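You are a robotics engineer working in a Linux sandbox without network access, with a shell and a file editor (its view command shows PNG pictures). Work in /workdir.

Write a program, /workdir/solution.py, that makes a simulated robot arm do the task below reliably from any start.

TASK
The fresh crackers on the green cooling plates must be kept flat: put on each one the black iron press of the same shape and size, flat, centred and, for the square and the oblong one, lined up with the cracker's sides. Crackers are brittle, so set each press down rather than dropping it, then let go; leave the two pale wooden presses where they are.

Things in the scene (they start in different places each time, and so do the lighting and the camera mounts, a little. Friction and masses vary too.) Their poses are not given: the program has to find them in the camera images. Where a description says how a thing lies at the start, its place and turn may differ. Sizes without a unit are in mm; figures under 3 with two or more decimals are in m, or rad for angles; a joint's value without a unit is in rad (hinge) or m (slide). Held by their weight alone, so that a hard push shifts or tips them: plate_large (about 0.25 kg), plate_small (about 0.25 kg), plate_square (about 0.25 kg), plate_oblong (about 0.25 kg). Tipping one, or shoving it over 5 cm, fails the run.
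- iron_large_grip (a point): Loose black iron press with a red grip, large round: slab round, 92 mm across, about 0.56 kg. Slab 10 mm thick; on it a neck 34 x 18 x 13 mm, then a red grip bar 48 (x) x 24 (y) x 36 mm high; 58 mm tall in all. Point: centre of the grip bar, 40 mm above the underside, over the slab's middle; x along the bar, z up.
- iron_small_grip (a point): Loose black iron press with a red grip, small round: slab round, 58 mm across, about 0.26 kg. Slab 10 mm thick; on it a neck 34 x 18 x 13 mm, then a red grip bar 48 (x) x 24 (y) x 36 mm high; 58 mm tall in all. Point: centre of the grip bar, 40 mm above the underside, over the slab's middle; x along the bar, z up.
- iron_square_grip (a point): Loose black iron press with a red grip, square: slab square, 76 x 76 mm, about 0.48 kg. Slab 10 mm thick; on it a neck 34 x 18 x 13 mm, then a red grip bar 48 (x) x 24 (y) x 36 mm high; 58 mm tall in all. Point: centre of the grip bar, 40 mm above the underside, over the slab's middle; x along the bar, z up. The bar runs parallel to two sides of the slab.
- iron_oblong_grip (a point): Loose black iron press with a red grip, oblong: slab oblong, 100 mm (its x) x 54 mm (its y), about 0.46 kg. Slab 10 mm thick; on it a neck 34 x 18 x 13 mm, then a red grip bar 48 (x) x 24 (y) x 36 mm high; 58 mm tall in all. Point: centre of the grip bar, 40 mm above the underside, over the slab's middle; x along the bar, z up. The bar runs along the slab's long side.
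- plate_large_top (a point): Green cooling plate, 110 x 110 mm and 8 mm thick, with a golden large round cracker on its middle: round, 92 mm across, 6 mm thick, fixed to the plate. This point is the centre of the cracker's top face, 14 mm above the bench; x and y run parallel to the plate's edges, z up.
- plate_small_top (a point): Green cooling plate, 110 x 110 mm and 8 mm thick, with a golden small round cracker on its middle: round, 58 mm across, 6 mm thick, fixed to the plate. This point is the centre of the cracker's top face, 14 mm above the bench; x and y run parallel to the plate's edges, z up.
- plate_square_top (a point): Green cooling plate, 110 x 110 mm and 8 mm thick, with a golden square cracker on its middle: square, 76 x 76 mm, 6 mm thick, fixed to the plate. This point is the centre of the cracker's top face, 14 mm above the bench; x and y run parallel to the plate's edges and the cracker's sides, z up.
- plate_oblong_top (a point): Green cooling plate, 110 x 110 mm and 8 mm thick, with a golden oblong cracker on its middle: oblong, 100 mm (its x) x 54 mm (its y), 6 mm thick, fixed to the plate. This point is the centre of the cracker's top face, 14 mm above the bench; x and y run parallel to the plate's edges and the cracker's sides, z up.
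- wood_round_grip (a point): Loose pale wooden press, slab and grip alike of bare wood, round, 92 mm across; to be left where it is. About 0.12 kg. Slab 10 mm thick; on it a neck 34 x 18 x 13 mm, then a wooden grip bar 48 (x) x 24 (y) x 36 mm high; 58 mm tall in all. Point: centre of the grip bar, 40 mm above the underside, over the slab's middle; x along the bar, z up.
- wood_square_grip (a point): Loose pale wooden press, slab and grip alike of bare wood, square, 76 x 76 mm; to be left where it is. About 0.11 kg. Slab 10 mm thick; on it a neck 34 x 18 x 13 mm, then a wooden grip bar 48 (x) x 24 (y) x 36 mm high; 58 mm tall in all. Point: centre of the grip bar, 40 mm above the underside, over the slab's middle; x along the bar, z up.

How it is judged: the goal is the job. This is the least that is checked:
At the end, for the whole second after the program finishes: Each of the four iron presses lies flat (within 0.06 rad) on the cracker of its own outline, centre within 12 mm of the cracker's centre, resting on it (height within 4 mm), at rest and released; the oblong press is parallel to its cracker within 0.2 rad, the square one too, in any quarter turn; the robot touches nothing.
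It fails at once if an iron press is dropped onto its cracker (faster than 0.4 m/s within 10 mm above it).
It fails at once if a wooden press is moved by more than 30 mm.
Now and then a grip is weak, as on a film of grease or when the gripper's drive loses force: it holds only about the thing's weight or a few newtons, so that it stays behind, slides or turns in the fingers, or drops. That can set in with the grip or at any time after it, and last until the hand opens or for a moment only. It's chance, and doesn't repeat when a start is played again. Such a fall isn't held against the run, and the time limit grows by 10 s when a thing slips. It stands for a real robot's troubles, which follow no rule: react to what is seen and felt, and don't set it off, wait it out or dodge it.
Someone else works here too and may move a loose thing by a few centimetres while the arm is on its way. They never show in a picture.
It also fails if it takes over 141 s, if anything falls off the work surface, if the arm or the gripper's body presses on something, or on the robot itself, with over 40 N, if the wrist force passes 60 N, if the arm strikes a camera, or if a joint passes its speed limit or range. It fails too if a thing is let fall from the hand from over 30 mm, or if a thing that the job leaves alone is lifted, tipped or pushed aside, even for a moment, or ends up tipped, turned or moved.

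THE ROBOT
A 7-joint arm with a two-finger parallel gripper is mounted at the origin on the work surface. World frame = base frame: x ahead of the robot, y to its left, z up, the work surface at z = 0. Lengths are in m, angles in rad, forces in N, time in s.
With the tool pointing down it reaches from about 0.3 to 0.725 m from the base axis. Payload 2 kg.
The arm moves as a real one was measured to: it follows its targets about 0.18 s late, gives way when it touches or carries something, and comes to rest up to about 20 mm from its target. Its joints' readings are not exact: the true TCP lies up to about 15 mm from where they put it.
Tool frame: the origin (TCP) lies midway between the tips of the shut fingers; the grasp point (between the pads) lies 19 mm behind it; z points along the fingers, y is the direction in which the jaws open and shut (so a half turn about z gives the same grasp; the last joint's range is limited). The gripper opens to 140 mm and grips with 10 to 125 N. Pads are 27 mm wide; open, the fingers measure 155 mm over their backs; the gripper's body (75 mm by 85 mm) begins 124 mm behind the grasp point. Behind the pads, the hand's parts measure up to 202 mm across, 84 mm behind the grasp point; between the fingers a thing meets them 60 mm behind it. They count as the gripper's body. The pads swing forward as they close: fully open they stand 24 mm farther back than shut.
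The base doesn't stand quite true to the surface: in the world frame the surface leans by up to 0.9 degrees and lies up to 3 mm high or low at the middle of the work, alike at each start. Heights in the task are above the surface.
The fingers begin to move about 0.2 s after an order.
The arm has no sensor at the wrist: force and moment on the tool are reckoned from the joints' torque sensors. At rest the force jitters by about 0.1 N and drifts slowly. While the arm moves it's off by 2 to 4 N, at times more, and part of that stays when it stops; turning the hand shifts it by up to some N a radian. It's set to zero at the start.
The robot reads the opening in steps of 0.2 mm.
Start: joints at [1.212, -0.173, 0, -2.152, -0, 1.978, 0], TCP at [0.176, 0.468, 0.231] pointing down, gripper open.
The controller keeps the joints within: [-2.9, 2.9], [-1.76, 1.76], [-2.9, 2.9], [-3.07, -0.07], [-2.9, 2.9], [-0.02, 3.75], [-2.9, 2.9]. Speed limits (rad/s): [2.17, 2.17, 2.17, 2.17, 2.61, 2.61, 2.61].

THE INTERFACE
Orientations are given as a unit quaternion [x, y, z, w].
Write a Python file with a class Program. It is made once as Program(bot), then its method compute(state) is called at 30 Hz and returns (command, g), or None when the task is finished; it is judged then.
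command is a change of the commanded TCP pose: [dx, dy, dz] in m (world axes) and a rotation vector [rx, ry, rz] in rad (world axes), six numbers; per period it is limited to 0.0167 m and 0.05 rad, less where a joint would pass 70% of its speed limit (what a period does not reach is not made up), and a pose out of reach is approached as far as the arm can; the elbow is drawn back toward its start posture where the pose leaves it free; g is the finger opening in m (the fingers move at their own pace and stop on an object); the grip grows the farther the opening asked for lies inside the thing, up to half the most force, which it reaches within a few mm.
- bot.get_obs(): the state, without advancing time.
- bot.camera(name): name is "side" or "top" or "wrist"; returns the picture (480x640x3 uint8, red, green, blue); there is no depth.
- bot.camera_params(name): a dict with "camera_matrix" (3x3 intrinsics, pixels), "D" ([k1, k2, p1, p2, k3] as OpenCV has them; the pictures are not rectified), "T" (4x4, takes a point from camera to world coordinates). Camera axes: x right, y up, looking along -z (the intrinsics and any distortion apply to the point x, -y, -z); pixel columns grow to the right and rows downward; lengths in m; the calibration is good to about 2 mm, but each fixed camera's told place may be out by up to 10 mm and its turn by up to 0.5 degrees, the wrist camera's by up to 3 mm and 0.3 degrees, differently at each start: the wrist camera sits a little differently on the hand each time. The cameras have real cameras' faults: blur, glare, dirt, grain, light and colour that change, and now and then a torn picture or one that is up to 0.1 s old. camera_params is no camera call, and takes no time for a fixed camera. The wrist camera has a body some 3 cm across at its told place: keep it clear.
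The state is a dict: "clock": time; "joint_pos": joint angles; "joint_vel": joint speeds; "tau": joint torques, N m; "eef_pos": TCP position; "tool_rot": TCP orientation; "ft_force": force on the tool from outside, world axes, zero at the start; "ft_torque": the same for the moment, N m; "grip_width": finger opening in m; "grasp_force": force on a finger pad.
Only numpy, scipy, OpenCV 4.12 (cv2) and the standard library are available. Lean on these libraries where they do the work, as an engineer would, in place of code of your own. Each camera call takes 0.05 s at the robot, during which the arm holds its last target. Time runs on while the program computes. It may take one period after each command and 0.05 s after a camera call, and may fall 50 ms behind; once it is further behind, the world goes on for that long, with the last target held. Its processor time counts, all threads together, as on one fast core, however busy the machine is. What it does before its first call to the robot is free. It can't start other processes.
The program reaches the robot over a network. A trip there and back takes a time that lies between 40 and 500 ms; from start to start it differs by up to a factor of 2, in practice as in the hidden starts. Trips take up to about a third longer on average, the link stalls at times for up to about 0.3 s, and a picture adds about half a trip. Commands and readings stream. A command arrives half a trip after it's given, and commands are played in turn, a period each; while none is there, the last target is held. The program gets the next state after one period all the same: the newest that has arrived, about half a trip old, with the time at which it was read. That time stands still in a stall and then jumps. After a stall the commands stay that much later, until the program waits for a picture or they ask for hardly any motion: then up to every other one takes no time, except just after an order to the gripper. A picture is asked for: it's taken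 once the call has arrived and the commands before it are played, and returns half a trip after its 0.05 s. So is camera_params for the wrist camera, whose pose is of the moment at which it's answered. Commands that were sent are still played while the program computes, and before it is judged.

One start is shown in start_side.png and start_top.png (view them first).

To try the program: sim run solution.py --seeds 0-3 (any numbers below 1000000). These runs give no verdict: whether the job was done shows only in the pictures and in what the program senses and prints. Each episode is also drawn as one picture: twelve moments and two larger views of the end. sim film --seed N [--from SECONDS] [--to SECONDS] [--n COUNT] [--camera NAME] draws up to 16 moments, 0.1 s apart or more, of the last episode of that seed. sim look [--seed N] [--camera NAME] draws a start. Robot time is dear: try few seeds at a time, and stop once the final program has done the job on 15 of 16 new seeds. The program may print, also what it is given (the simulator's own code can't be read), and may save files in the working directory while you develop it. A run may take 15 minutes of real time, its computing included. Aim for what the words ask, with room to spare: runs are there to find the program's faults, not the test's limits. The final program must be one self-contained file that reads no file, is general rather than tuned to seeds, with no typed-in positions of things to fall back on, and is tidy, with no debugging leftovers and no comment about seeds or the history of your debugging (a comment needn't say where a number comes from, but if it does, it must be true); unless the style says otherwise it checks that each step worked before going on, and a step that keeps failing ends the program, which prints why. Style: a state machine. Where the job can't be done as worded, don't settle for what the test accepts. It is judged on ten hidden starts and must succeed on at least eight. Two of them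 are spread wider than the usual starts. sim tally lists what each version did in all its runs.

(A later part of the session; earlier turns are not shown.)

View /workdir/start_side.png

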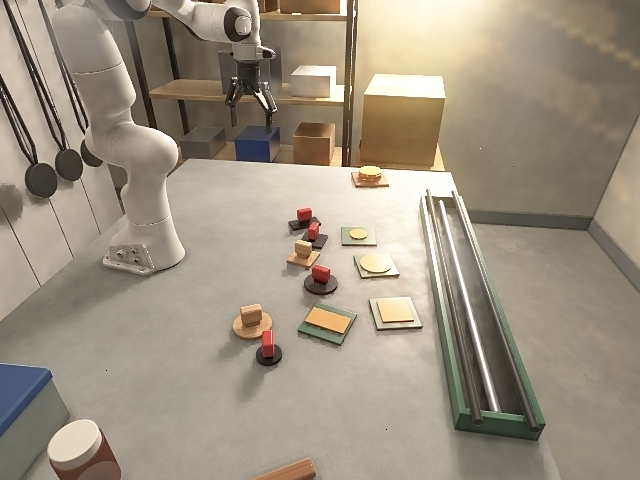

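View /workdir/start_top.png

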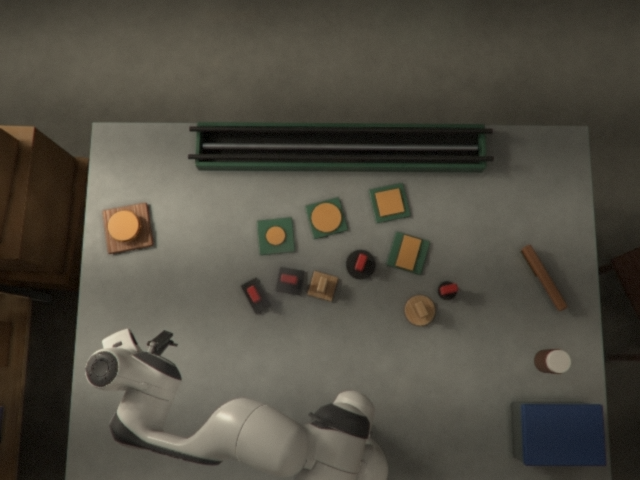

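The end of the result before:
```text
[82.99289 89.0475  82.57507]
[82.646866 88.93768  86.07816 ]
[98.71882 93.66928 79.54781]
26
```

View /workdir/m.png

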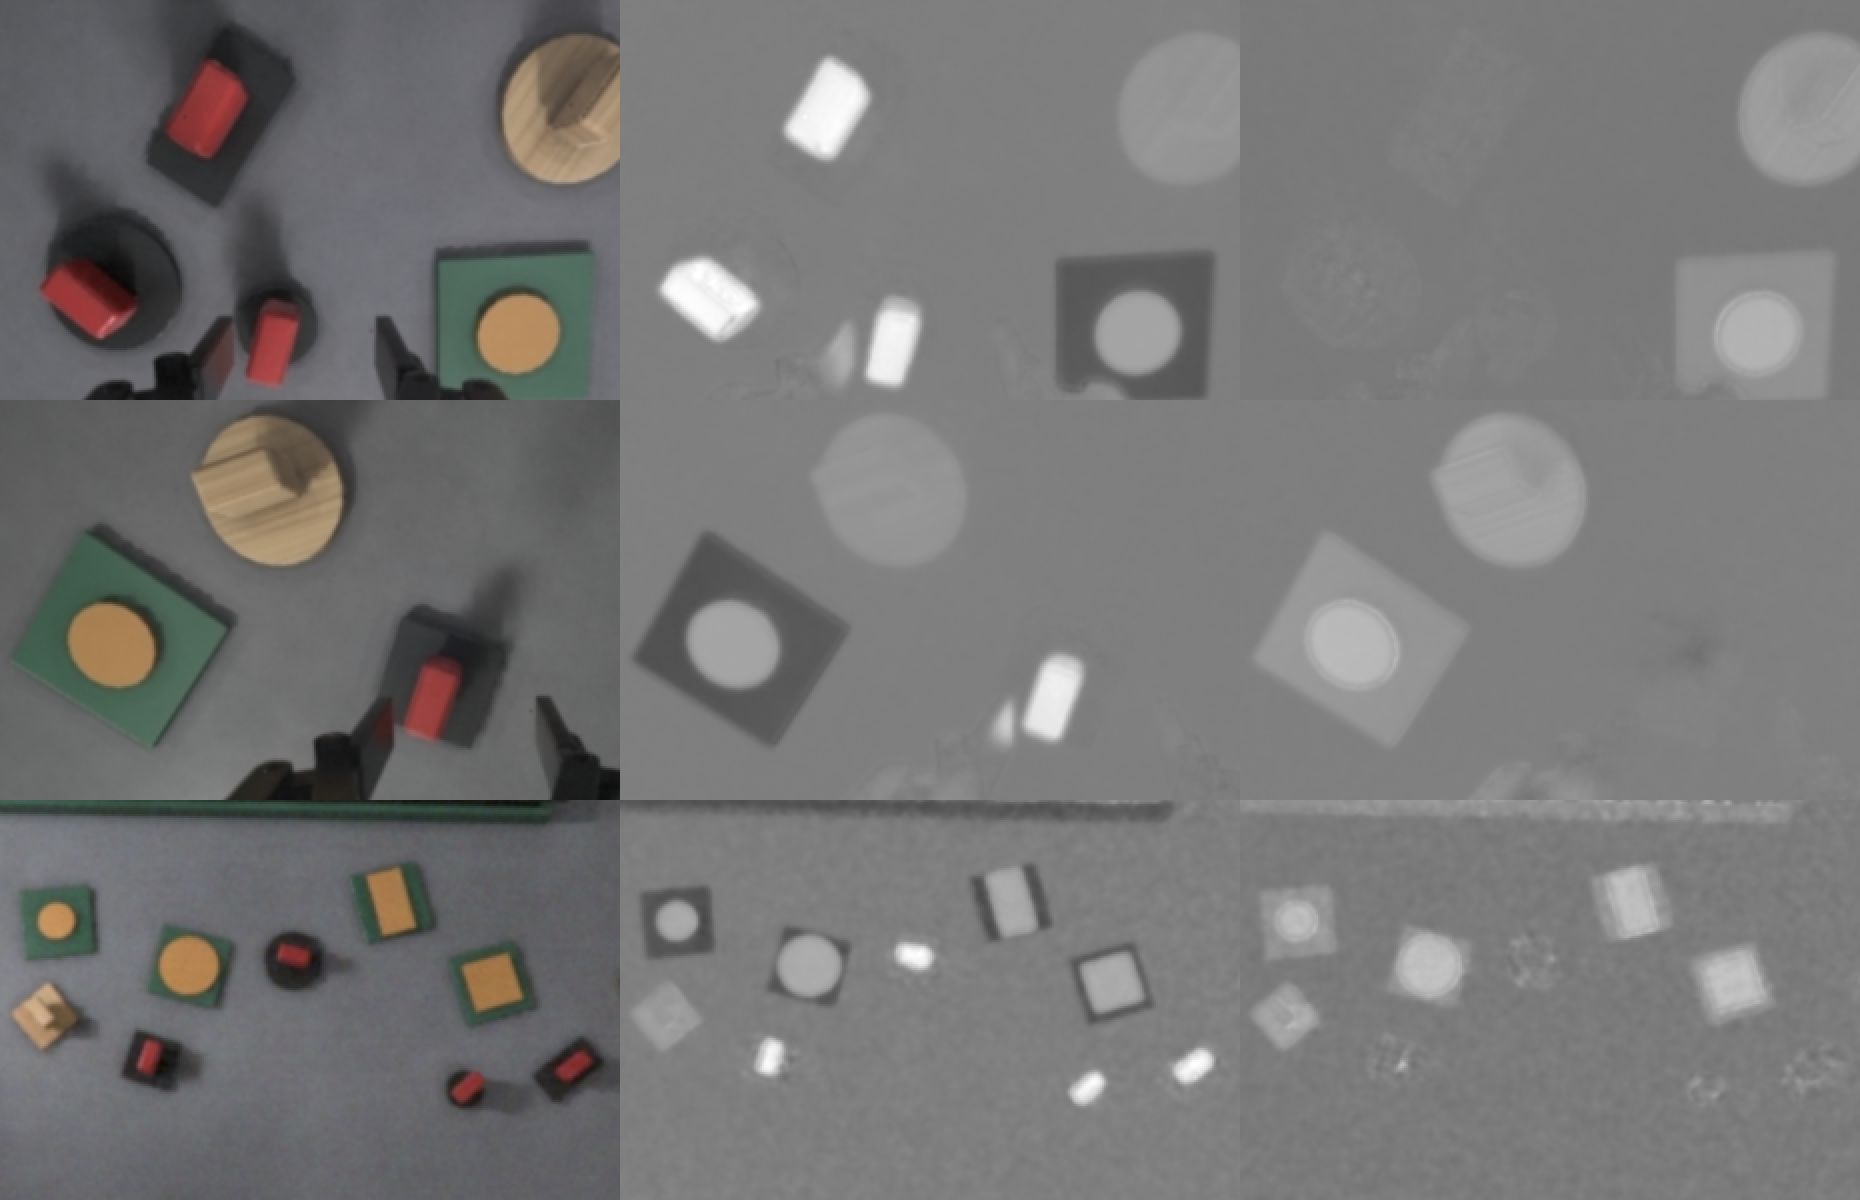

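```bash
cd /workdir; cat > p1.py <<'E'
"""Put each iron press on the cracker of its own outline.

The top camera gives the layout. Every grasp and every placing is aimed with
the wrist camera, by fitting the things' known shapes to edges in the picture,
so that the errors of the joint readings and of the fixed camera drop out.
"""
from collections import Counter, deque, namedtuple

import cv2
import numpy as np
from scipy.optimize import least_squares, linear_sum_assignment
from scipy.spatial.transform import Rotation

cv2.setNumThreads(1)


# ------------------------------------------------------------------ geometry

def wrap(angle, period=2 * np.pi):
    return (angle + period / 2) % period - period / 2


def make_pose(position, yaw=0.0):
    pose = np.eye(4)
    pose[:2, :2] = turn(yaw)
    pose[:3, 3] = position
    return pose


def turn(yaw):
    return np.array([[np.cos(yaw), -np.sin(yaw)], [np.sin(yaw), np.cos(yaw)]])


def nudged(pose, step):
    """The pose after a shift and a rotation vector in its own axes."""
    change = make_pose(step[:3])
    change[:3, :3] = cv2.Rodrigues(np.array(step[3:], float))[0]
    return pose @ change


def apply(pose, points):
    return np.asarray(points) @ pose[:3, :3].T + pose[:3, 3]


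def yaw_of(pose):
    return np.arctan2(pose[1, 0], pose[0, 0])


def tilt_of(pose):
    return np.arccos(np.clip(pose[2, 2], -1, 1))


def bearing(xy):
    return np.arctan2(xy[1], xy[0])


def apart(a, b):
    """Distance between two poses along the bench."""
    return np.linalg.norm(a[:2, 3] - b[:2, 3])


def disc(diameter):
    angles = np.linspace(0, 2 * np.pi, 32, endpoint=False)
    return diameter / 2 * np.c_[np.cos(angles), np.sin(angles)]


def rectangle(x, y):
    return np.array([[x, y], [-x, y], [-x, -y], [x, -y]]) / 2


def prism(outline, low, high):
    return np.vstack([np.c_[outline, np.full(len(outline), z)] for z in (low, high)])


# The pose of a press or a plate is that of the middle of its underside.
OUTLINE = {"large": disc(0.092), "small": disc(0.058),
           "square": rectangle(0.076, 0.076), "oblong": rectangle(0.100, 0.054)}
KINDS = list(OUTLINE)
SYMMETRY = {"square": np.pi / 2, "oblong": np.pi}
CRACKER_TOP = 0.014
PRESS_HEIGHT = 0.058
BAR_MIDDLE = 0.040
BAR = prism(rectangle(0.048, 0.024), 0.022, PRESS_HEIGHT)
PLATE = prism(rectangle(0.110, 0.110), 0.0, 0.008)
SLAB = {kind: prism(outline, 0.0, 0.010) for kind, outline in OUTLINE.items()}
CRACKER = {kind: prism(outline, 0.008, CRACKER_TOP) for kind, outline in OUTLINE.items()}


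def in_workspace(xy):
    return xy[0] > 0.1 and 0.25 < np.hypot(xy[0], xy[1]) < 0.79


# -------------------------------------------------------------------- vision

Fit = namedtuple("Fit", "pose support contrast")


class View:
    """One picture, its camera, and the feature images that things are found in."""

    def __init__(self, picture, params):
        self.K = np.array(params["camera_matrix"], float)
        self.D = np.array(params["D"], float)
        self.camera = np.array(params["T"], float) @ np.diag([1.0, -1.0, -1.0, 1.0])
        self.to_camera = np.linalg.inv(self.camera)
        self.hidden = np.zeros(picture.shape[:2], np.uint8)
        rgb = cv2.GaussianBlur(picture.astype(np.float32), (0, 0), 0.7)
        red, green, blue = cv2.split(rgb / self.bench_colour(rgb))
        self.hue = (red - green) / (red + green + 0.3)
        self.yellow = (green - blue) / (green + blue + 0.3)
        self.red = (red - green - np.maximum(green - blue, 0)) / (red + green + 0.3)
        self.green = np.maximum(-self.hue, 0)
        self.warm = (red - green) / (red + green + 2.0)
        self.dark = -0.3 * np.log(np.maximum(red, green) + 0.3)

    def bench_colour(self, rgb):
        """The grey bench fills most of the workspace and serves as white balance."""
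        grid = np.mgrid[8:rgb.shape[1]:12, 8:rgb.shape[0] * 2 // 3:12].reshape(2, -1).T
        inside = np.array([in_workspace(p) for p in self.on_plane(grid, 0.0)])
        if inside.sum() > 50:
            grid = grid[inside]
        colours = rgb[grid[:, 1], grid[:, 0]] + 1
        level = colours.mean(axis=1, keepdims=True)
        return np.median(colours / level, axis=0) * np.median(level)

    def project(self, points):
        points = apply(self.to_camera, points)
        return cv2.projectPoints(points, np.zeros(3), np.zeros(3), self.K, self.D)[0][:, 0]

    def on_plane(self, pixels, height):
        pixels = np.array(pixels, float).reshape(-1, 1, 2)
        rays = cv2.undistortPoints(pixels, self.K, self.D)[:, 0]
        rays = np.c_[rays, np.ones(len(rays))] @ self.camera[:3, :3].T
        return self.camera[:3, 3] + rays * (height - self.camera[2, 3]) / rays[:, 2:]

    def paint(self, mask, points, margin):
        """Mark a convex body's silhouette, grown by a margin in pixels."""
        hull = cv2.convexHull(np.round(self.project(points)).astype(np.int32))
        cv2.fillConvexPoly(mask, hull, 1)
        cv2.polylines(mask, [hull], True, 1, 2 * margin)

    def hide_hand(self, tool, opening):
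        gap = opening / 2
        tip = -0.024 * (opening / 0.14) ** 2
        pad = prism(rectangle(0.027, 0.008) + [0, gap + 0.004], tip - 0.065, tip)
        links = np.vstack([prism(rectangle(0.036, 0.034) + [0, gap + 0.021], tip - 0.07, tip - 0.058),
                           prism(rectangle(0.040, 0.100) + [0, 0.050], -0.150, -0.130)])
        for side in (1, -1):
            for body in (pad, links):
                self.paint(self.hidden, apply(tool, body * [1, side, 1]), 3)

    def blobs(self, mask, height, least, most):
        """World places of the patches in the workspace whose area (m^2) is in range."""
        mask = cv2.morphologyEx((mask & (self.hidden == 0)).astype(np.uint8),
                                cv2.MORPH_OPEN, np.ones((3, 3), np.uint8))
        _, _, stats, centres = cv2.connectedComponentsWithStats(mask)
        places = []
        for pixels, centre in zip(stats[1:, cv2.CC_STAT_AREA], centres[1:]):
            place, right, below = self.on_plane(centre + [[0, 0], [1, 0], [0, 1]], height)
            area = pixels * np.linalg.norm(np.cross(right - place, below - place))
            if least < area < most and in_workspace(place):
                places.append(place)
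        return places


def sample(image, pixels, outside=0.0):
    pixels = pixels.astype(np.float32)
    return cv2.remap(image, pixels, None, cv2.INTER_LINEAR, borderValue=outside)


def silhouette(view, pose, body):
    """Points of a convex body along its silhouette, and the outward normals in the picture."""
    pixels = view.project(apply(pose, body))
    ring = cv2.convexHull(pixels.astype(np.float32), returnPoints=False)[:, 0]
    ring = np.r_[ring, ring[0]]
    sides = np.diff(pixels[ring], axis=0)
    lengths = np.linalg.norm(sides, axis=1) + 1e-9
    along = np.r_[0, np.cumsum(lengths)]
    stations = (np.arange(60) + 0.5) / 60 * along[-1]
    points = np.column_stack([np.interp(stations, along, axis) for axis in body[ring].T])
    normals = sides[:, ::-1] * [1, -1] / lengths[:, None]
    return points, normals[np.searchsorted(along, stations) - 1]


def find_edges(view, pose, parts, reach):
    """Per part (body, feature; nearest first): where the feature drops across its outline."""
    covered = view.hidden.copy()
    offsets = np.arange(-reach - 1, reach + 1.01, 0.25)
    found = []
    for body, feature in parts:
        points, normals = silhouette(view, pose, body)
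        pixels = view.project(apply(pose, points))
        lines = pixels[:, None] + offsets[:, None] * normals[:, None]
        profile = sample(feature, lines)
        free = sample(covered, lines, 1)[:, 4:-4] == 0
        drop = (profile[:, :-8] - profile[:, 8:]) * free
        best = drop.argmax(axis=1)
        seen = free[:, free.shape[1] // 2]
        found.append([a[seen] for a in (points, normals, pixels, offsets[4:-4][best], drop.max(axis=1))])
        view.paint(covered, apply(pose, body), 2)
    return found


def fit_pose(view, pose, parts, spread, reaches=(6, 3, 2)):
    """Fit a thing's outline to the picture; spread is the first guess's uncertainty per axis."""
    step = np.zeros(6)
    for reach in reaches:
        edges = find_edges(view, nudged(pose, step), parts, reach)
        points, normals, pixels, shift, drop = (np.concatenate(a) for a in zip(*edges))
        weight = np.clip((drop - 0.015) / 0.05, 0, 1) * (np.abs(shift) < reach)
        if np.count_nonzero(weight) < 12:
            return Fit(pose, np.zeros(len(parts)), np.zeros(len(parts)))

        def residuals(trial):
            moved = view.project(apply(nudged(pose, trial), points)) - pixels
            error = (moved * normals).sum(axis=1) - shift
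            return np.r_[weight * error / (1 + error ** 2) ** 0.25, trial / spread]

        step = least_squares(residuals, step, x_scale=spread, ftol=1e-3, max_nfev=6).x
    pose = nudged(pose, step)
    support, contrast = [], []
    for _, _, _, shift, drop in find_edges(view, pose, parts, 3):
        agree = (np.abs(shift) < 1.5) & (drop > 0.02)
        support.append(agree.sum() / max(len(agree), 15))
        contrast.append(np.minimum(drop[agree], 0.12).sum() / max(len(agree), 15) / 0.12)
    return Fit(pose, np.array(support), np.array(contrast))


def bar_guess(view, place, bench):
    """Rough pose of an upright press whose grip is seen about a place."""
    def cover(pose):
        points, normals = silhouette(view, pose, BAR)
        pixels = view.project(apply(pose, points))
        inner, outer = sample(view.red, np.array([pixels - 2 * normals, pixels + 2 * normals]))
        return np.mean(inner - outer)

    return max((make_pose([place[0], place[1], bench], yaw)
                for yaw in np.arange(0, np.pi, np.pi / 16)), key=cover)


def find_grips(view, bench):
    return view.blobs(view.red > 0.2, bench + BAR_MIDDLE, 0.0005, 0.007)


def fit_press(view, kind, pose, spread):
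    return fit_pose(view, pose, [(BAR, view.red), (SLAB[kind], view.dark)], spread, (4, 2, 2))


def plate_guess(view, kind, place, reach):
    """Best match (score, pose) of a plate with its cracker within reach of a place."""
    cell, half = 0.003, 23
    cells = half + int(reach / cell)
    grid = np.mgrid[-cells:cells + 1, -cells:cells + 1].transpose(1, 2, 0) * cell
    flat = grid.reshape(-1, 2)
    pixels = view.project(np.c_[flat, np.full(len(flat), 0.011)] + place).reshape(grid.shape)
    patch = np.clip(sample(view.hue, pixels), -0.1, 0.1) * (sample(view.hidden, pixels, 1) == 0)
    best = (-1.0, None)
    for yaw in np.arange(0, SYMMETRY.get(kind, np.pi / 2), np.pi / 20):
        template = np.zeros((2 * half + 1, 2 * half + 1), np.float32)
        for outline, value in ((PLATE[:4, :2], -1), (OUTLINE[kind], 1)):
            corners = (outline @ turn(yaw).T / cell + half)[:, ::-1]
            cv2.fillConvexPoly(template, np.round(corners * 16).astype(np.int32), value, shift=4)
        scores = cv2.matchTemplate(patch, template, cv2.TM_CCORR) / (0.1 * np.abs(template).sum())
        _, score, _, (col, row) = cv2.minMaxLoc(scores)
        if score > best[0]:
            best = (score, make_pose(place + np.r_[grid[row + half, col + half], 0], yaw))
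    return best


def fit_plate(view, kind, pose, spread):
    return fit_pose(view, pose, [(CRACKER[kind], view.hue), (PLATE, view.green)], spread)


def find_wood(view):
    return view.blobs((view.hue > 0.035) & (view.yellow > 0.05), 0.02, 0.003, 0.025)


ON_BENCH = np.array([0.02, 0.02, 0.001, 0.003, 0.003, 0.3])


def find_presses(view):
    """Poses of the iron presses in an overview picture, by kind."""
    fits = []
    for place in find_grips(view, 0.0):
        guess = bar_guess(view, place, 0.0)
        fits.append([fit_press(view, kind, guess, ON_BENCH) for kind in KINDS])
    scores = np.array([[fit.contrast.prod() for fit in row] for row in fits]).reshape(-1, len(KINDS))
    view.dbg = scores
    return {KINDS[k]: fits[i][k].pose
            for i, k in zip(*linear_sum_assignment(scores, maximize=True)) if scores[i, k] > 0.15}


def find_plates(view):
    """Poses of the plates with a bare cracker in an overview picture, by kind."""
    places = view.blobs((view.hue > 0.04) & (view.yellow > 0.05), CRACKER_TOP, 0.0012, 0.010)
    guesses = [[plate_guess(view, kind, np.r_[place[:2], 0.0], 0.009) for kind in KINDS] for place in places]
    scores = np.array([[score for score, _ in row] for row in guesses]).reshape(-1, len(KINDS))
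    view.dbg = scores
    return {KINDS[k]: fit_plate(view, KINDS[k], guesses[i][k][1], ON_BENCH).pose
            for i, k in zip(*linear_sum_assignment(scores, maximize=True)) if scores[i, k] > 0.5}
E
cat > t1.py <<'E'
from p1 import *
import pickle,glob,time
np.set_printoptions(precision=2,suppress=True,linewidth=170)
log,pics=pickle.load(open(glob.glob('d/probe*')[0],'rb'))
COL=dict(large=(255,0,0),small=(0,255,255),square=(255,0,255),oblong=(255,255,255))
out=[]
for i in [*range(1,7),*range(8,26)]:
    im=cv2.imread(f'pics/look_{i}.png'); t=time.time(); v=View(im[...,::-1],pics[2][2]); t1=time.time()
    a=find_presses(v); s=np.sort(v.dbg,1); t2=time.time(); b=find_plates(v); s2=np.sort(v.dbg,1)
    print(i,len(a),len(b),len(find_wood(v)),s[:,-1],s[:,-2],s2[:,-1],s2[:,-1]-s2[:,-2],np.diff([t,t1,t2,time.time()]))
    for d,B in((a,SLAB),(b,CRACKER)):
        for k,p in d.items(): cv2.polylines(im,[cv2.convexHull(v.project(apply(p,B[k])).round().astype(np.int32))],True,COL[k])
    out.append(im[160:350,140:540])
cv2.imwrite('m.png',np.vstack([np.hstack(out[i:i+4]) for i in range(0,24,4)]))
np.set_printoptions(precision=4)
v=View(pics[2][1],pics[2][2]); A=find_presses(v);B=find_plates(v)
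sp=np.array([.02,.02,.02,.01,.01,.3])
for k in KINDS:
    print(k,'top',A[k][:3,3],yaw_of(A[k]),B[k][:3,3],yaw_of(B[k]))
    for j,(n,im,p,o) in enumerate(pics[3:14]):
        v=View(im,p); H=make_pose(o['eef_pos']);H[:3,:3]=Rotation.from_quat(o['tool_rot']).as_matrix(); v.hide_hand(H,o['grip_width'])
        g=[x for x in find_grips(v,0) if np.linalg.norm(x[:2]-A[k][:2,3])<.04]
        if g and apart(H,A[k])<.15:
            f=fit_press(v,k,bar_guess(v,g[0],0),sp); print('  press',j,f.pose[:3,3],round(yaw_of(f.pose),3),f.support,f.contrast)
        if apart(H,B[k])<.25:
            s,g=plate_guess(v,k,B[k][:3,3],.06); f=fit_plate(v,k,g,sp); print('       plate',j,round(s,2),f.pose[:3,3],round(yaw_of(f.pose),3),f.support)
o_=[]
for n,im,p,o in (pics[1],pics[11],pics[12]):
    v=View(im,p); H=make_pose(o['eef_pos']);H[:3,:3]=Rotation.from_quat(o['tool_rot']).as_matrix(); v.hide_hand(H,o['grip_width'])
    im=np.clip(im[...,::-1]*1.8,0,255).astype(np.uint8); im[v.hidden>0,0]=200; o_.append(im)
cv2.imwrite('m2.png',np.hstack(o_))
E
python3 t1.py
```

View /workdir/m.png

View /workdir/m2.png

```text
1 4 4 6 [0.58 0.57 0.5  0.41] [0.14 0.18 0.21 0.28] [0.74 0.8  0.86 0.3  0.82 0.31 0.31] [0.11 0.06 0.41 0.08 0.34 0.05 0.04] [0.02 0.21 0.19]
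2 4 4 6 [0.69 0.67 0.41 0.68] [0.28 0.25 0.28 0.17] [0.77 0.87 0.78 0.78 0.3  0.41 0.42 0.22] [0.28 0.39 0.16 0.04 0.07 0.04 0.08 0.  ] [0.01 0.2  0.2 ]
3 4 4 6 [0.66 0.71 0.48 0.64] [0.21 0.56 0.22 0.2 ] [0.7  0.79 0.79 0.87 0.29 0.39 0.41] [0.25 0.15 0.05 0.41 0.07 0.03 0.07] [0.01 0.19 0.17]
4 4 4 6 [0.76 0.48 0.62 0.54] [0.33 0.29 0.24 0.08] [0.78 0.68 0.73 0.84 0.31 0.42 0.47 0.21] [0.29 0.02 0.14 0.37 0.07 0.04 0.08 0.  ] [0.01 0.19 0.21]
5 4 4 6 [0.61 0.56 0.61 0.43] [0.29 0.06 0.21 0.2 ] [0.77 0.86 0.78 0.81 0.29 0.3  0.34] [0.29 0.4  0.14 0.07 0.07 0.03 0.06] [0.01 0.19 0.18]
6 4 4 6 [0.56 0.66 0.82 0.61] [0.3  0.27 0.14 0.19] [0.78 0.77 0.88 0.76 0.29 0.42 0.45 0.23] [0.05 0.27 0.39 0.13 0.07 0.01 0.08 0.  ] [0.01 0.2  0.2 ]
8 4 4 6 [0.6  0.67 0.66 0.58] [0.27 0.42 0.22 0.14] [0.79 0.86 0.77 0.76 0.29 0.41 0.44 0.21] [0.05 0.37 0.29 0.15 0.07 0.04 0.07 0.  ] [0.01 0.21 0.2 ]
9 4 4 7 [0.68 0.61 0.74 0.68] [0.45 0.26 0.07 0.25] [0.74 0.85 0.74 0.78 0.3  0.44 0.47 0.25] [0.03 0.35 0.13 0.3  0.08 0.02 0.08 0.  ] [0.01 0.17 0.19]
10 4 3 6 [0.56 0.45 0.37 0.59] [0.42 0.24 0.15 0.08] [0.8  0.21 0.59 0.7  0.28 0.28 0.3 ] [0.4  0.03 0.09 0.26 0.07 0.04 0.03] [0.01 0.19 0.17]
11 4 4 6 [0.59 0.61 0.52 0.65] [0.25 0.17 0.23 0.38] [0.86 0.77 0.78 0.78 0.29 0.44 0.41] [0.38 0.15 0.29 0.06 0.07 0.07 0.04] [0.01 0.21 0.17]
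12 3 2 4 [0.4  0.39 0.44] [0.25 0.12 0.13] [0.47 0.5  0.67 0.28 0.44 0.24 0.25] [0.08 0.04 0.3  0.06 0.19 0.03 0.03] [0.01 0.13 0.16]
13 4 4 6 [0.47 0.58 0.68 0.49] [0.37 0.23 0.07 0.26] [0.79 0.72 0.76 0.3  0.85 0.43 0.46 0.21] [0.3  0.14 0.04 0.07 0.38 0.04 0.08 0.  ] [0.01 0.19 0.19]
14 4 4 6 [0.31 0.67 0.77 0.77] [0.17 0.46 0.23 0.15] [0.8  0.84 0.74 0.86 0.29 0.41 0.46] [0.06 0.35 0.12 0.4  0.07 0.01 0.08] [0.01 0.17 0.18]
15 4 4 6 [0.67 0.6  0.69 0.64] [0.15 0.22 0.24 0.46] [0.74 0.69 0.73 0.85 0.28 0.32 0.32] [0.03 0.24 0.15 0.38 0.06 0.05 0.01] [0.01 0.18 0.18]
16 4 4 6 [0.67 0.68 0.65 0.55] [0.27 0.07 0.47 0.23] [0.74 0.77 0.88 0.78 0.31 0.37 0.39] [0.04 0.15 0.39 0.32 0.08 0.04 0.06] [0.01 0.19 0.17]
17 4 4 6 [0.54 0.48 0.67 0.54] [0.35 0.24 0.13 0.22] [0.73 0.8  0.68 0.73 0.32 0.45 0.43] [0.02 0.34 0.25 0.16 0.08 0.07 0.02] [0.01 0.19 0.17]
18 4 4 6 [0.69 0.64 0.81 0.74] [0.48 0.09 0.24 0.29] [0.79 0.79 0.74 0.87 0.28 0.41 0.36] [0.05 0.29 0.14 0.39 0.07 0.07 0.03] [0.01 0.17 0.18]
19 4 4 6 [0.45 0.53 0.67 0.51] [0.19 0.37 0.1  0.24] [0.55 0.85 0.74 0.65 0.29 0.27 0.32] [0.16 0.39 0.06 0.1  0.07 0.04 0.03] [0.01 0.2  0.19]
20 4 4 6 [0.67 0.63 0.67 0.64] [0.15 0.26 0.33 0.25] [0.76 0.87 0.78 0.82 0.3  0.44 0.47] [0.04 0.41 0.13 0.32 0.07 0.04 0.08] [0.01 0.2  0.19]
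21 4 4 6 [0.75 0.61 0.67 0.5 ] [0.17 0.22 0.38 0.2 ] [0.78 0.79 0.85 0.8  0.28 0.32 0.37] [0.15 0.3  0.38 0.06 0.07 0.03 0.06] [0.01 0.2  0.18]
22 4 4 6 [0.65 0.79 0.64 0.8 ] [0.23 0.28 0.17 0.62] [0.82 0.78 0.89 0.78 0.29 0.41 0.44 0.2 ] [0.32 0.05 0.42 0.15 0.06 0.03 0.07 0.  ] [0.01 0.19 0.2 ]
23 4 4 6 [0.67 0.61 0.49 0.34] [0.09 0.41 0.24 0.09] [0.77 0.78 0.82 0.88 0.3  0.28 0.34 0.22] [0.13 0.03 0.31 0.37 0.07 0.05 0.02 0.  ] [0.01 0.19 0.19]
24 4 4 7 [0.58 0.72 0.57 0.6 ] [0.15 0.25 0.28 0.23] [0.71 0.73 0.87 0.72 0.29 0.38 0.36 0.12 0.21] [0.25 0.04 0.4  0.16 0.07 0.06 0.04 0.02 0.  ] [0.01 0.19 0.22]
25 4 4 6 [0.71 0.69 0.6  0.63] [0.07 0.24 0.41 0.22] [0.8  0.81 0.89 0.81 0.29 0.37 0.34 0.21] [0.16 0.06 0.39 0.31 0.07 0.06 0.01 0.  ] [0.01 0.17 0.2 ]
large top [ 0.5218 -0.1023  0.    ] 0.7951708567329184 [0.6785 0.0246 0.0002] 0.01545140892027848
       plate 2 0.19 [ 0.7026 -0.0072  0.0025] -0.035 [1.     0.4375]
  press 3 [ 0.5426 -0.1315  0.0044] 0.875 [0.8421 0.6098] [0.8267 0.4078]
       plate 3 0.1 [ 0.6185 -0.0174  0.0002] 0.0 [0. 0.]
  press 6 [ 0.5404 -0.1344  0.0082] 0.824 [0.9167 0.6792] [0.8851 0.3925]
       plate 6 0.07 [0.6215 0.0576 0.0002] 1.257 [0. 0.]
  press 7 [ 0.5419 -0.1321  0.0039] 0.871 [0.8367 0.7619] [0.7723 0.3562]
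       plate 7 0.07 [0.6185 0.0576 0.0002] 1.257 [0. 0.]
  press 8 [ 0.5418 -0.1321  0.0044] 0.866 [0.9    0.7037] [0.8866 0.4285]
       plate 8 0.18 [ 0.7012 -0.0054  0.0035] -0.069 [1.  0.4]
  press 9 [ 0.5431 -0.126   0.0092] 0.841 [0.8833 0.7   ] [0.8697 0.3835]
       plate 9 0.38 [ 0.6981 -0.0026  0.0194] 0.022 [1.     0.8065]
       plate 10 0.42 [ 0.6915 -0.0022  0.0191] -0.008 [1.     0.9688]
small top [ 0.5456  0.0126 -0.    ] 2.8992839699358766 [0.5433 0.1811 0.0001] 0.09012243992499236
       plate 0 0.89 [0.5644 0.1613 0.0162] 0.076 [1.     0.9167]
       plate 1 0.91 [0.5655 0.1615 0.0106] 0.072 [1.     0.9167]
       plate 2 0.75 [0.5648 0.1493 0.015 ] 0.059 [1.     0.7436]
  press 3 [ 0.5697 -0.0153 -0.0019] 2.943 [0.7679 0.6053] [0.6877 0.3418]
       plate 3 0.54 [0.5656 0.156  0.0032] 0.1 [1.     0.9167]
       plate 4 0.01 [0.5523 0.2291 0.0001] 0.0 [0. 0.]
       plate 5 0.0 [0.5673 0.2051 0.0001] 0.0 [0. 0.]
  press 6 [ 0.5665 -0.0197  0.0069] 2.889 [0.7778 0.6154] [0.6661 0.2525]
  press 8 [ 0.5678 -0.0159  0.0026] 2.947 [0.6167 0.7083] [0.5718 0.3624]
       plate 8 0.9 [0.5652 0.1527 0.0087] 0.086 [1.   0.75]
  press 9 [ 0.5693 -0.0113  0.0062] 2.946 [0.8276 0.8276] [0.8102 0.4943]
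       plate 9 0.0 [0.5733 0.1481 0.0001] 0.0 [0. 0.]
  press 10 [ 0.5606 -0.016  -0.0012] 2.901 [0.6905 0.7586] [0.6492 0.4408]
       plate 10 0.92 [0.5608 0.1537 0.0098] 0.074 [1.     0.6667]
square top [0.4198 0.3639 0.    ] 0.3832380564303881 [ 0.6842 -0.1596  0.0002] -0.02950926034015098
  press 0 [0.4413 0.3444 0.0136] 0.363 [0.9167 0.7143] [0.8575 0.3211]
  press 1 [0.4396 0.3461 0.0143] 0.359 [0.7692 0.6087] [0.7293 0.3123]
       plate 2 0.01 [ 0.6872 -0.0996  0.0002] 1.257 [0. 0.]
       plate 3 0.0 [ 0.6542 -0.2196  0.0002] 0.314 [0. 0.]
       plate 6 0.03 [ 0.6662 -0.2046  0.0002] 0.785 [0. 0.]
       plate 7 0.0 [ 0.6242 -0.2106  0.0002] 1.414 [0. 0.]
       plate 8 0.02 [ 0.6842 -0.0996  0.0002] 1.257 [0. 0.]
       plate 9 0.89 [ 0.7028 -0.1842  0.0217] -0.036 [1.     0.9333]
       plate 10 0.0 [ 0.6242 -0.1146  0.0002] 0.471 [0. 0.]
oblong top [ 0.4086 -0.028   0.0001] 2.5832574010017537 [ 0.4881 -0.3215  0.    ] 0.07330258595574761
  press 2 [ 0.4282 -0.0529  0.0203] 2.581 [0.9333 0.6923] [0.9262 0.3519]
  press 3 [ 0.428  -0.0548  0.002 ] 2.575 [0.8833 0.7292] [0.8799 0.3747]
  press 4 [ 0.427  -0.0595  0.0106] 2.571 [0.8246 0.6538] [0.8069 0.3691]
  press 5 [ 0.4289 -0.0569  0.0025] 2.583 [0.8222 0.7317] [0.8057 0.3609]
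  press 6 [ 0.4265 -0.0594  0.0198] 2.577 [0.9667 0.8167] [0.9545 0.4268]
       plate 6 0.85 [ 0.502  -0.3501  0.0218] 0.055 [1.     0.8936]
  press 7 [ 0.4265 -0.0568  0.0123] 2.579 [0.8667 0.7   ] [0.8583 0.3629]
       plate 7 0.72 [ 0.5029 -0.351   0.0158] 0.056 [1.     0.9744]
```

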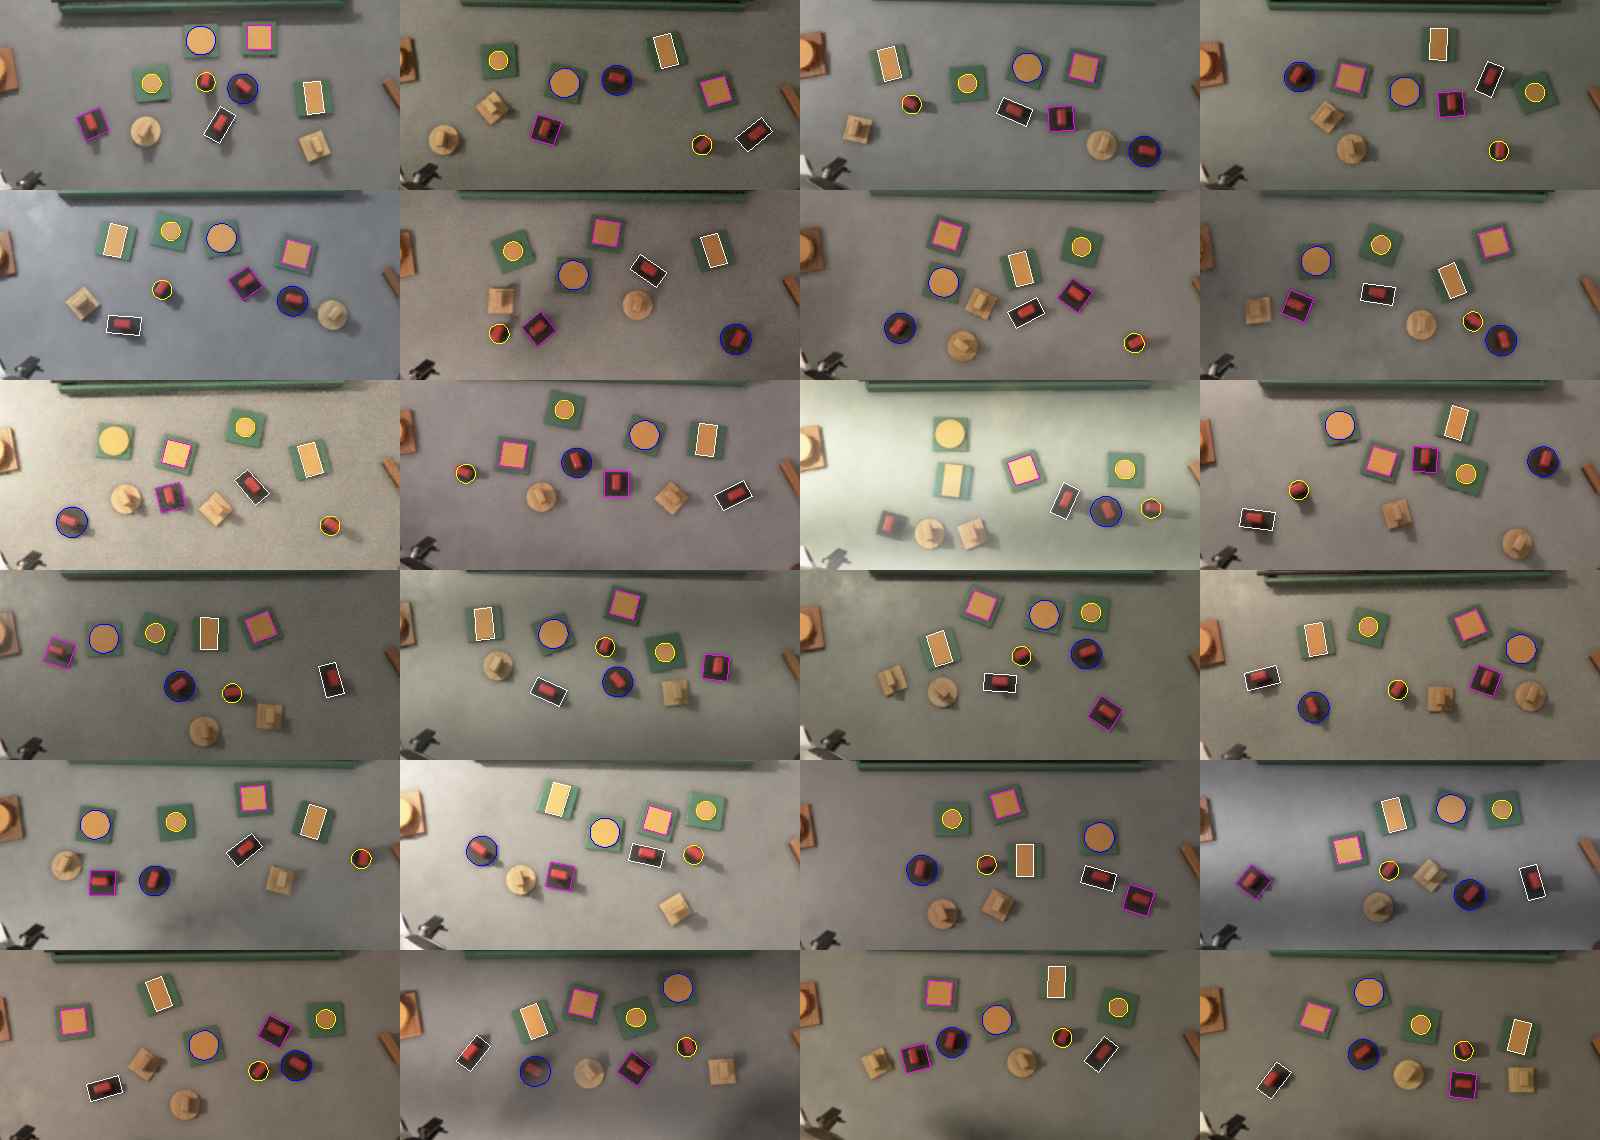

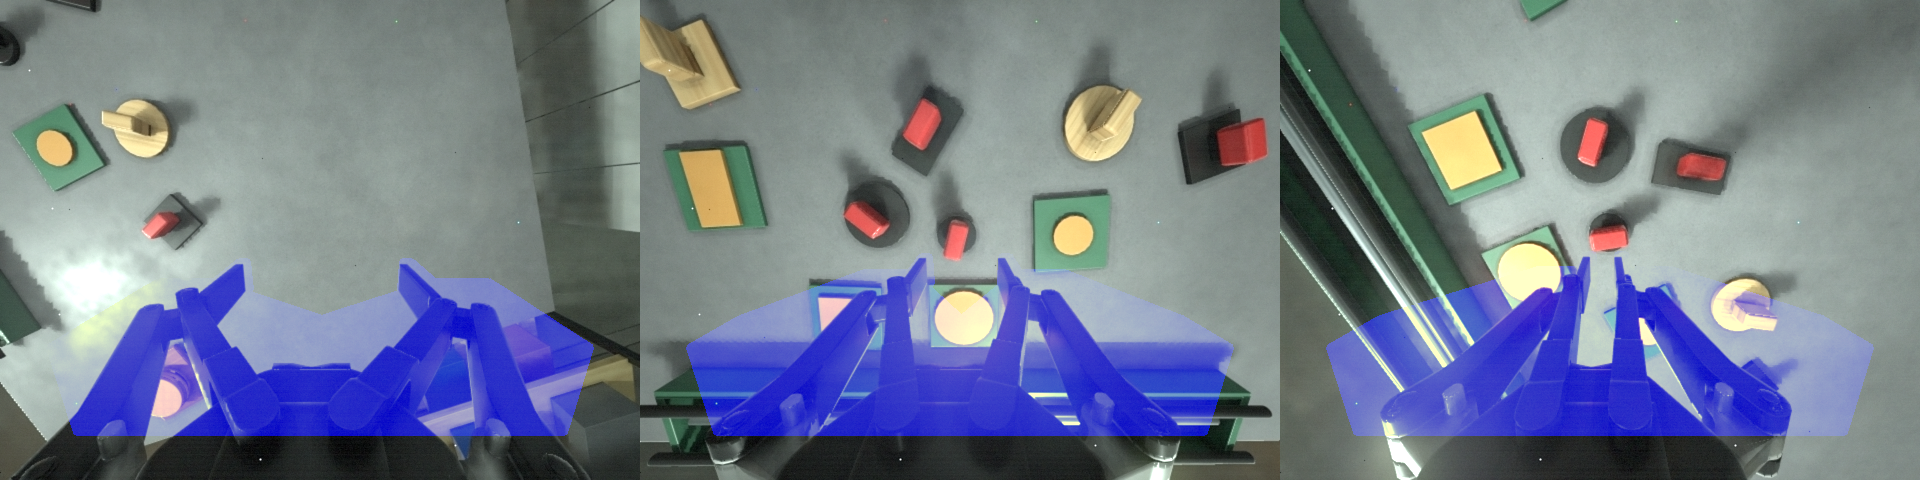

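```bash
cd /workdir; cat > t2.py <<'E'
from p1 import *
import pickle,glob,time
np.set_printoptions(precision=1,suppress=True,linewidth=190)
log,pics=pickle.load(open(glob.glob('d/probe*')[0],'rb'))
v=View(pics[2][1],pics[2][2]); A=find_presses(v);B=find_plates(v)
sp=np.array([.02,.02,.05,.005,.005,.3])
for k in KINDS:
  for what in (0,1):
    print(k,what); rays=[]
    for j,(n,im,p,o) in enumerate(pics[3:14]):
        v=View(im,p); H=make_pose(o['eef_pos']);H[:3,:3]=Rotation.from_quat(o['tool_rot']).as_matrix(); v.hide_hand(H,o['grip_width'])
        rgb=cv2.GaussianBlur(im.astype(np.float32),(0,0),.7); r,g_,b=cv2.split(rgb/v.bench_colour(rgb)); y=.3*r+.59*g_+.11*b
        g=[x for x in find_grips(v,0) if np.linalg.norm(x[:2]-A[k][:2,3])<.05]
        if what==0 and g and apart(H,A[k])<.25:
            f=fit_press(v,k,bar_guess(v,g[0],0),sp)
            L=[[(BAR,v.red)],[(BAR,(r-g_)*.4)],[(BAR,0*r),(SLAB[k],v.dark)],[(BAR,0*r),(SLAB[k],-.3*y)],[(BAR,(r-g_)*.4),(SLAB[k],v.dark)]]
        elif what==1 and apart(H,B[k])<.25:
            s,g=plate_guess(v,k,B[k][:3,3],.06); f=fit_plate(v,k,g,sp)
            if s<.4: continue
            L=[[(CRACKER[k],v.hue)],[(CRACKER[k],(r-g_)*.4)],[(CRACKER[k],r*.3)],[(CRACKER[k][len(CRACKER[k])//2:],r*.3)],[(CRACKER[k],0*r),(PLATE,v.green)],[(CRACKER[k],0*r),(PLATE,np.maximum(g_-r,0)*.5)]]
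        else: continue
        print('  ',j,np.array([fit_pose(v,f.pose,l,sp).pose[2,3] for l in L])*1000)
        c=v.camera[:3,3]; d=f.pose[:3,3]-c; rays.append((c,d/np.linalg.norm(d)))
    if len(rays)>2:
        M=[np.eye(3)-np.outer(d,d) for c,d in rays]; x=np.linalg.solve(sum(M),sum(m@c for m,(c,d) in zip(M,rays))); print('  tri',x*1000,np.array([np.linalg.norm(m@(x-c)) for m,(c,d) in zip(M,rays)])*1000)
E
python3 t2.py
```

```text
large 0
   2 [  4.4 -26.3  21.6  25.8  -0.5]
   3 [  2.8 -17.3  17.3  20.5  -5.7]
   6 [  5.7 -18.2  22.9  27.3   1.7]
   7 [  1.  -20.5  25.9  27.8  -0.9]
   8 [  1.1 -21.4  18.8  20.8  -4.4]
   9 [ 10.9 -20.4  16.9  20.3  -0.8]
  tri [ 542.2 -131.8    4.1] [2.1 0.5 3.  0.3 0.6 5. ]
large 1
   10 [20.7  9.5  8.7 14.1 17.3  7.7]
small 0
   2 [-41.8 -13.4  12.7  15.7  -5.5]
   3 [  2.2  -8.8 -13.2  35.5  -9.8]
   6 [  8.5 -10.1  59.   -0.7  27.5]
   8 [-18.5 -34.2  11.1  19.7  -9. ]
   9 [  7.2 -13.4   4.9  19.6  -4.5]
   10 [  3.4 -28.5  55.4  56.2 -16.4]
  tri [565.9 -15.4   8.7] [1.5 1.2 4.9 0.5 4.6 4.7]
small 1
   0 [25.4  4.1 -1.6 12.9  9.   5.9]
   1 [18.5  2.6 -0.8 12.1  6.4  5. ]
   2 [21.3 -0.3 -6.   3.  -0.7 -1. ]
   3 [  7.5  -7.8 -11.8  -0.1  -1.   -3.2]
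   8 [15.4 -0.7 -4.9  2.  -0.3 -1.1]
   10 [16.3  3.3 -0.7  2.   3.3  1.4]
  tri [566.7 155.8   4. ] [3.9 3.8 2.9 1.2 1.  5.6]
square 0
   0 [  8.6 -27.3  21.8  23.8   2.8]
   1 [ -1.5 -13.1  17.1  18.4  -1.5]
square 1
   9 [25.1 14.9 11.6 19.  20.  11.6]
oblong 0
   2 [ 22.6 -19.1  26.5  29.4  -8.6]
   3 [  5.1 -13.2  21.3  22.8  -6.4]
   4 [ 19.8 -37.7  34.   38.1  -3.9]
   5 [ 18.  -12.5  25.4  29.7  -8.7]
   6 [ 27.6 -10.5  22.2  27.    0.5]
   7 [11.2 -9.9 17.5 18.7 -1.6]
   8 [  7.3 -15.6  18.9  20.4  -5.5]
   9 [  2.  -18.1   0.8  14.4  -3.2]
   10 [ -7.8 -19.8  16.7  17.3  -8.3]
  tri [427.6 -55.3   5. ] [0.2 1.8 4.5 1.1 3.3 0.9 1.5 5.6 4.8]
oblong 1
   6 [28.9 12.6  8.9 18.7 15.8 14.5]
   7 [23.5 10.6 -2.3 23.8 12.8 12.5]
```

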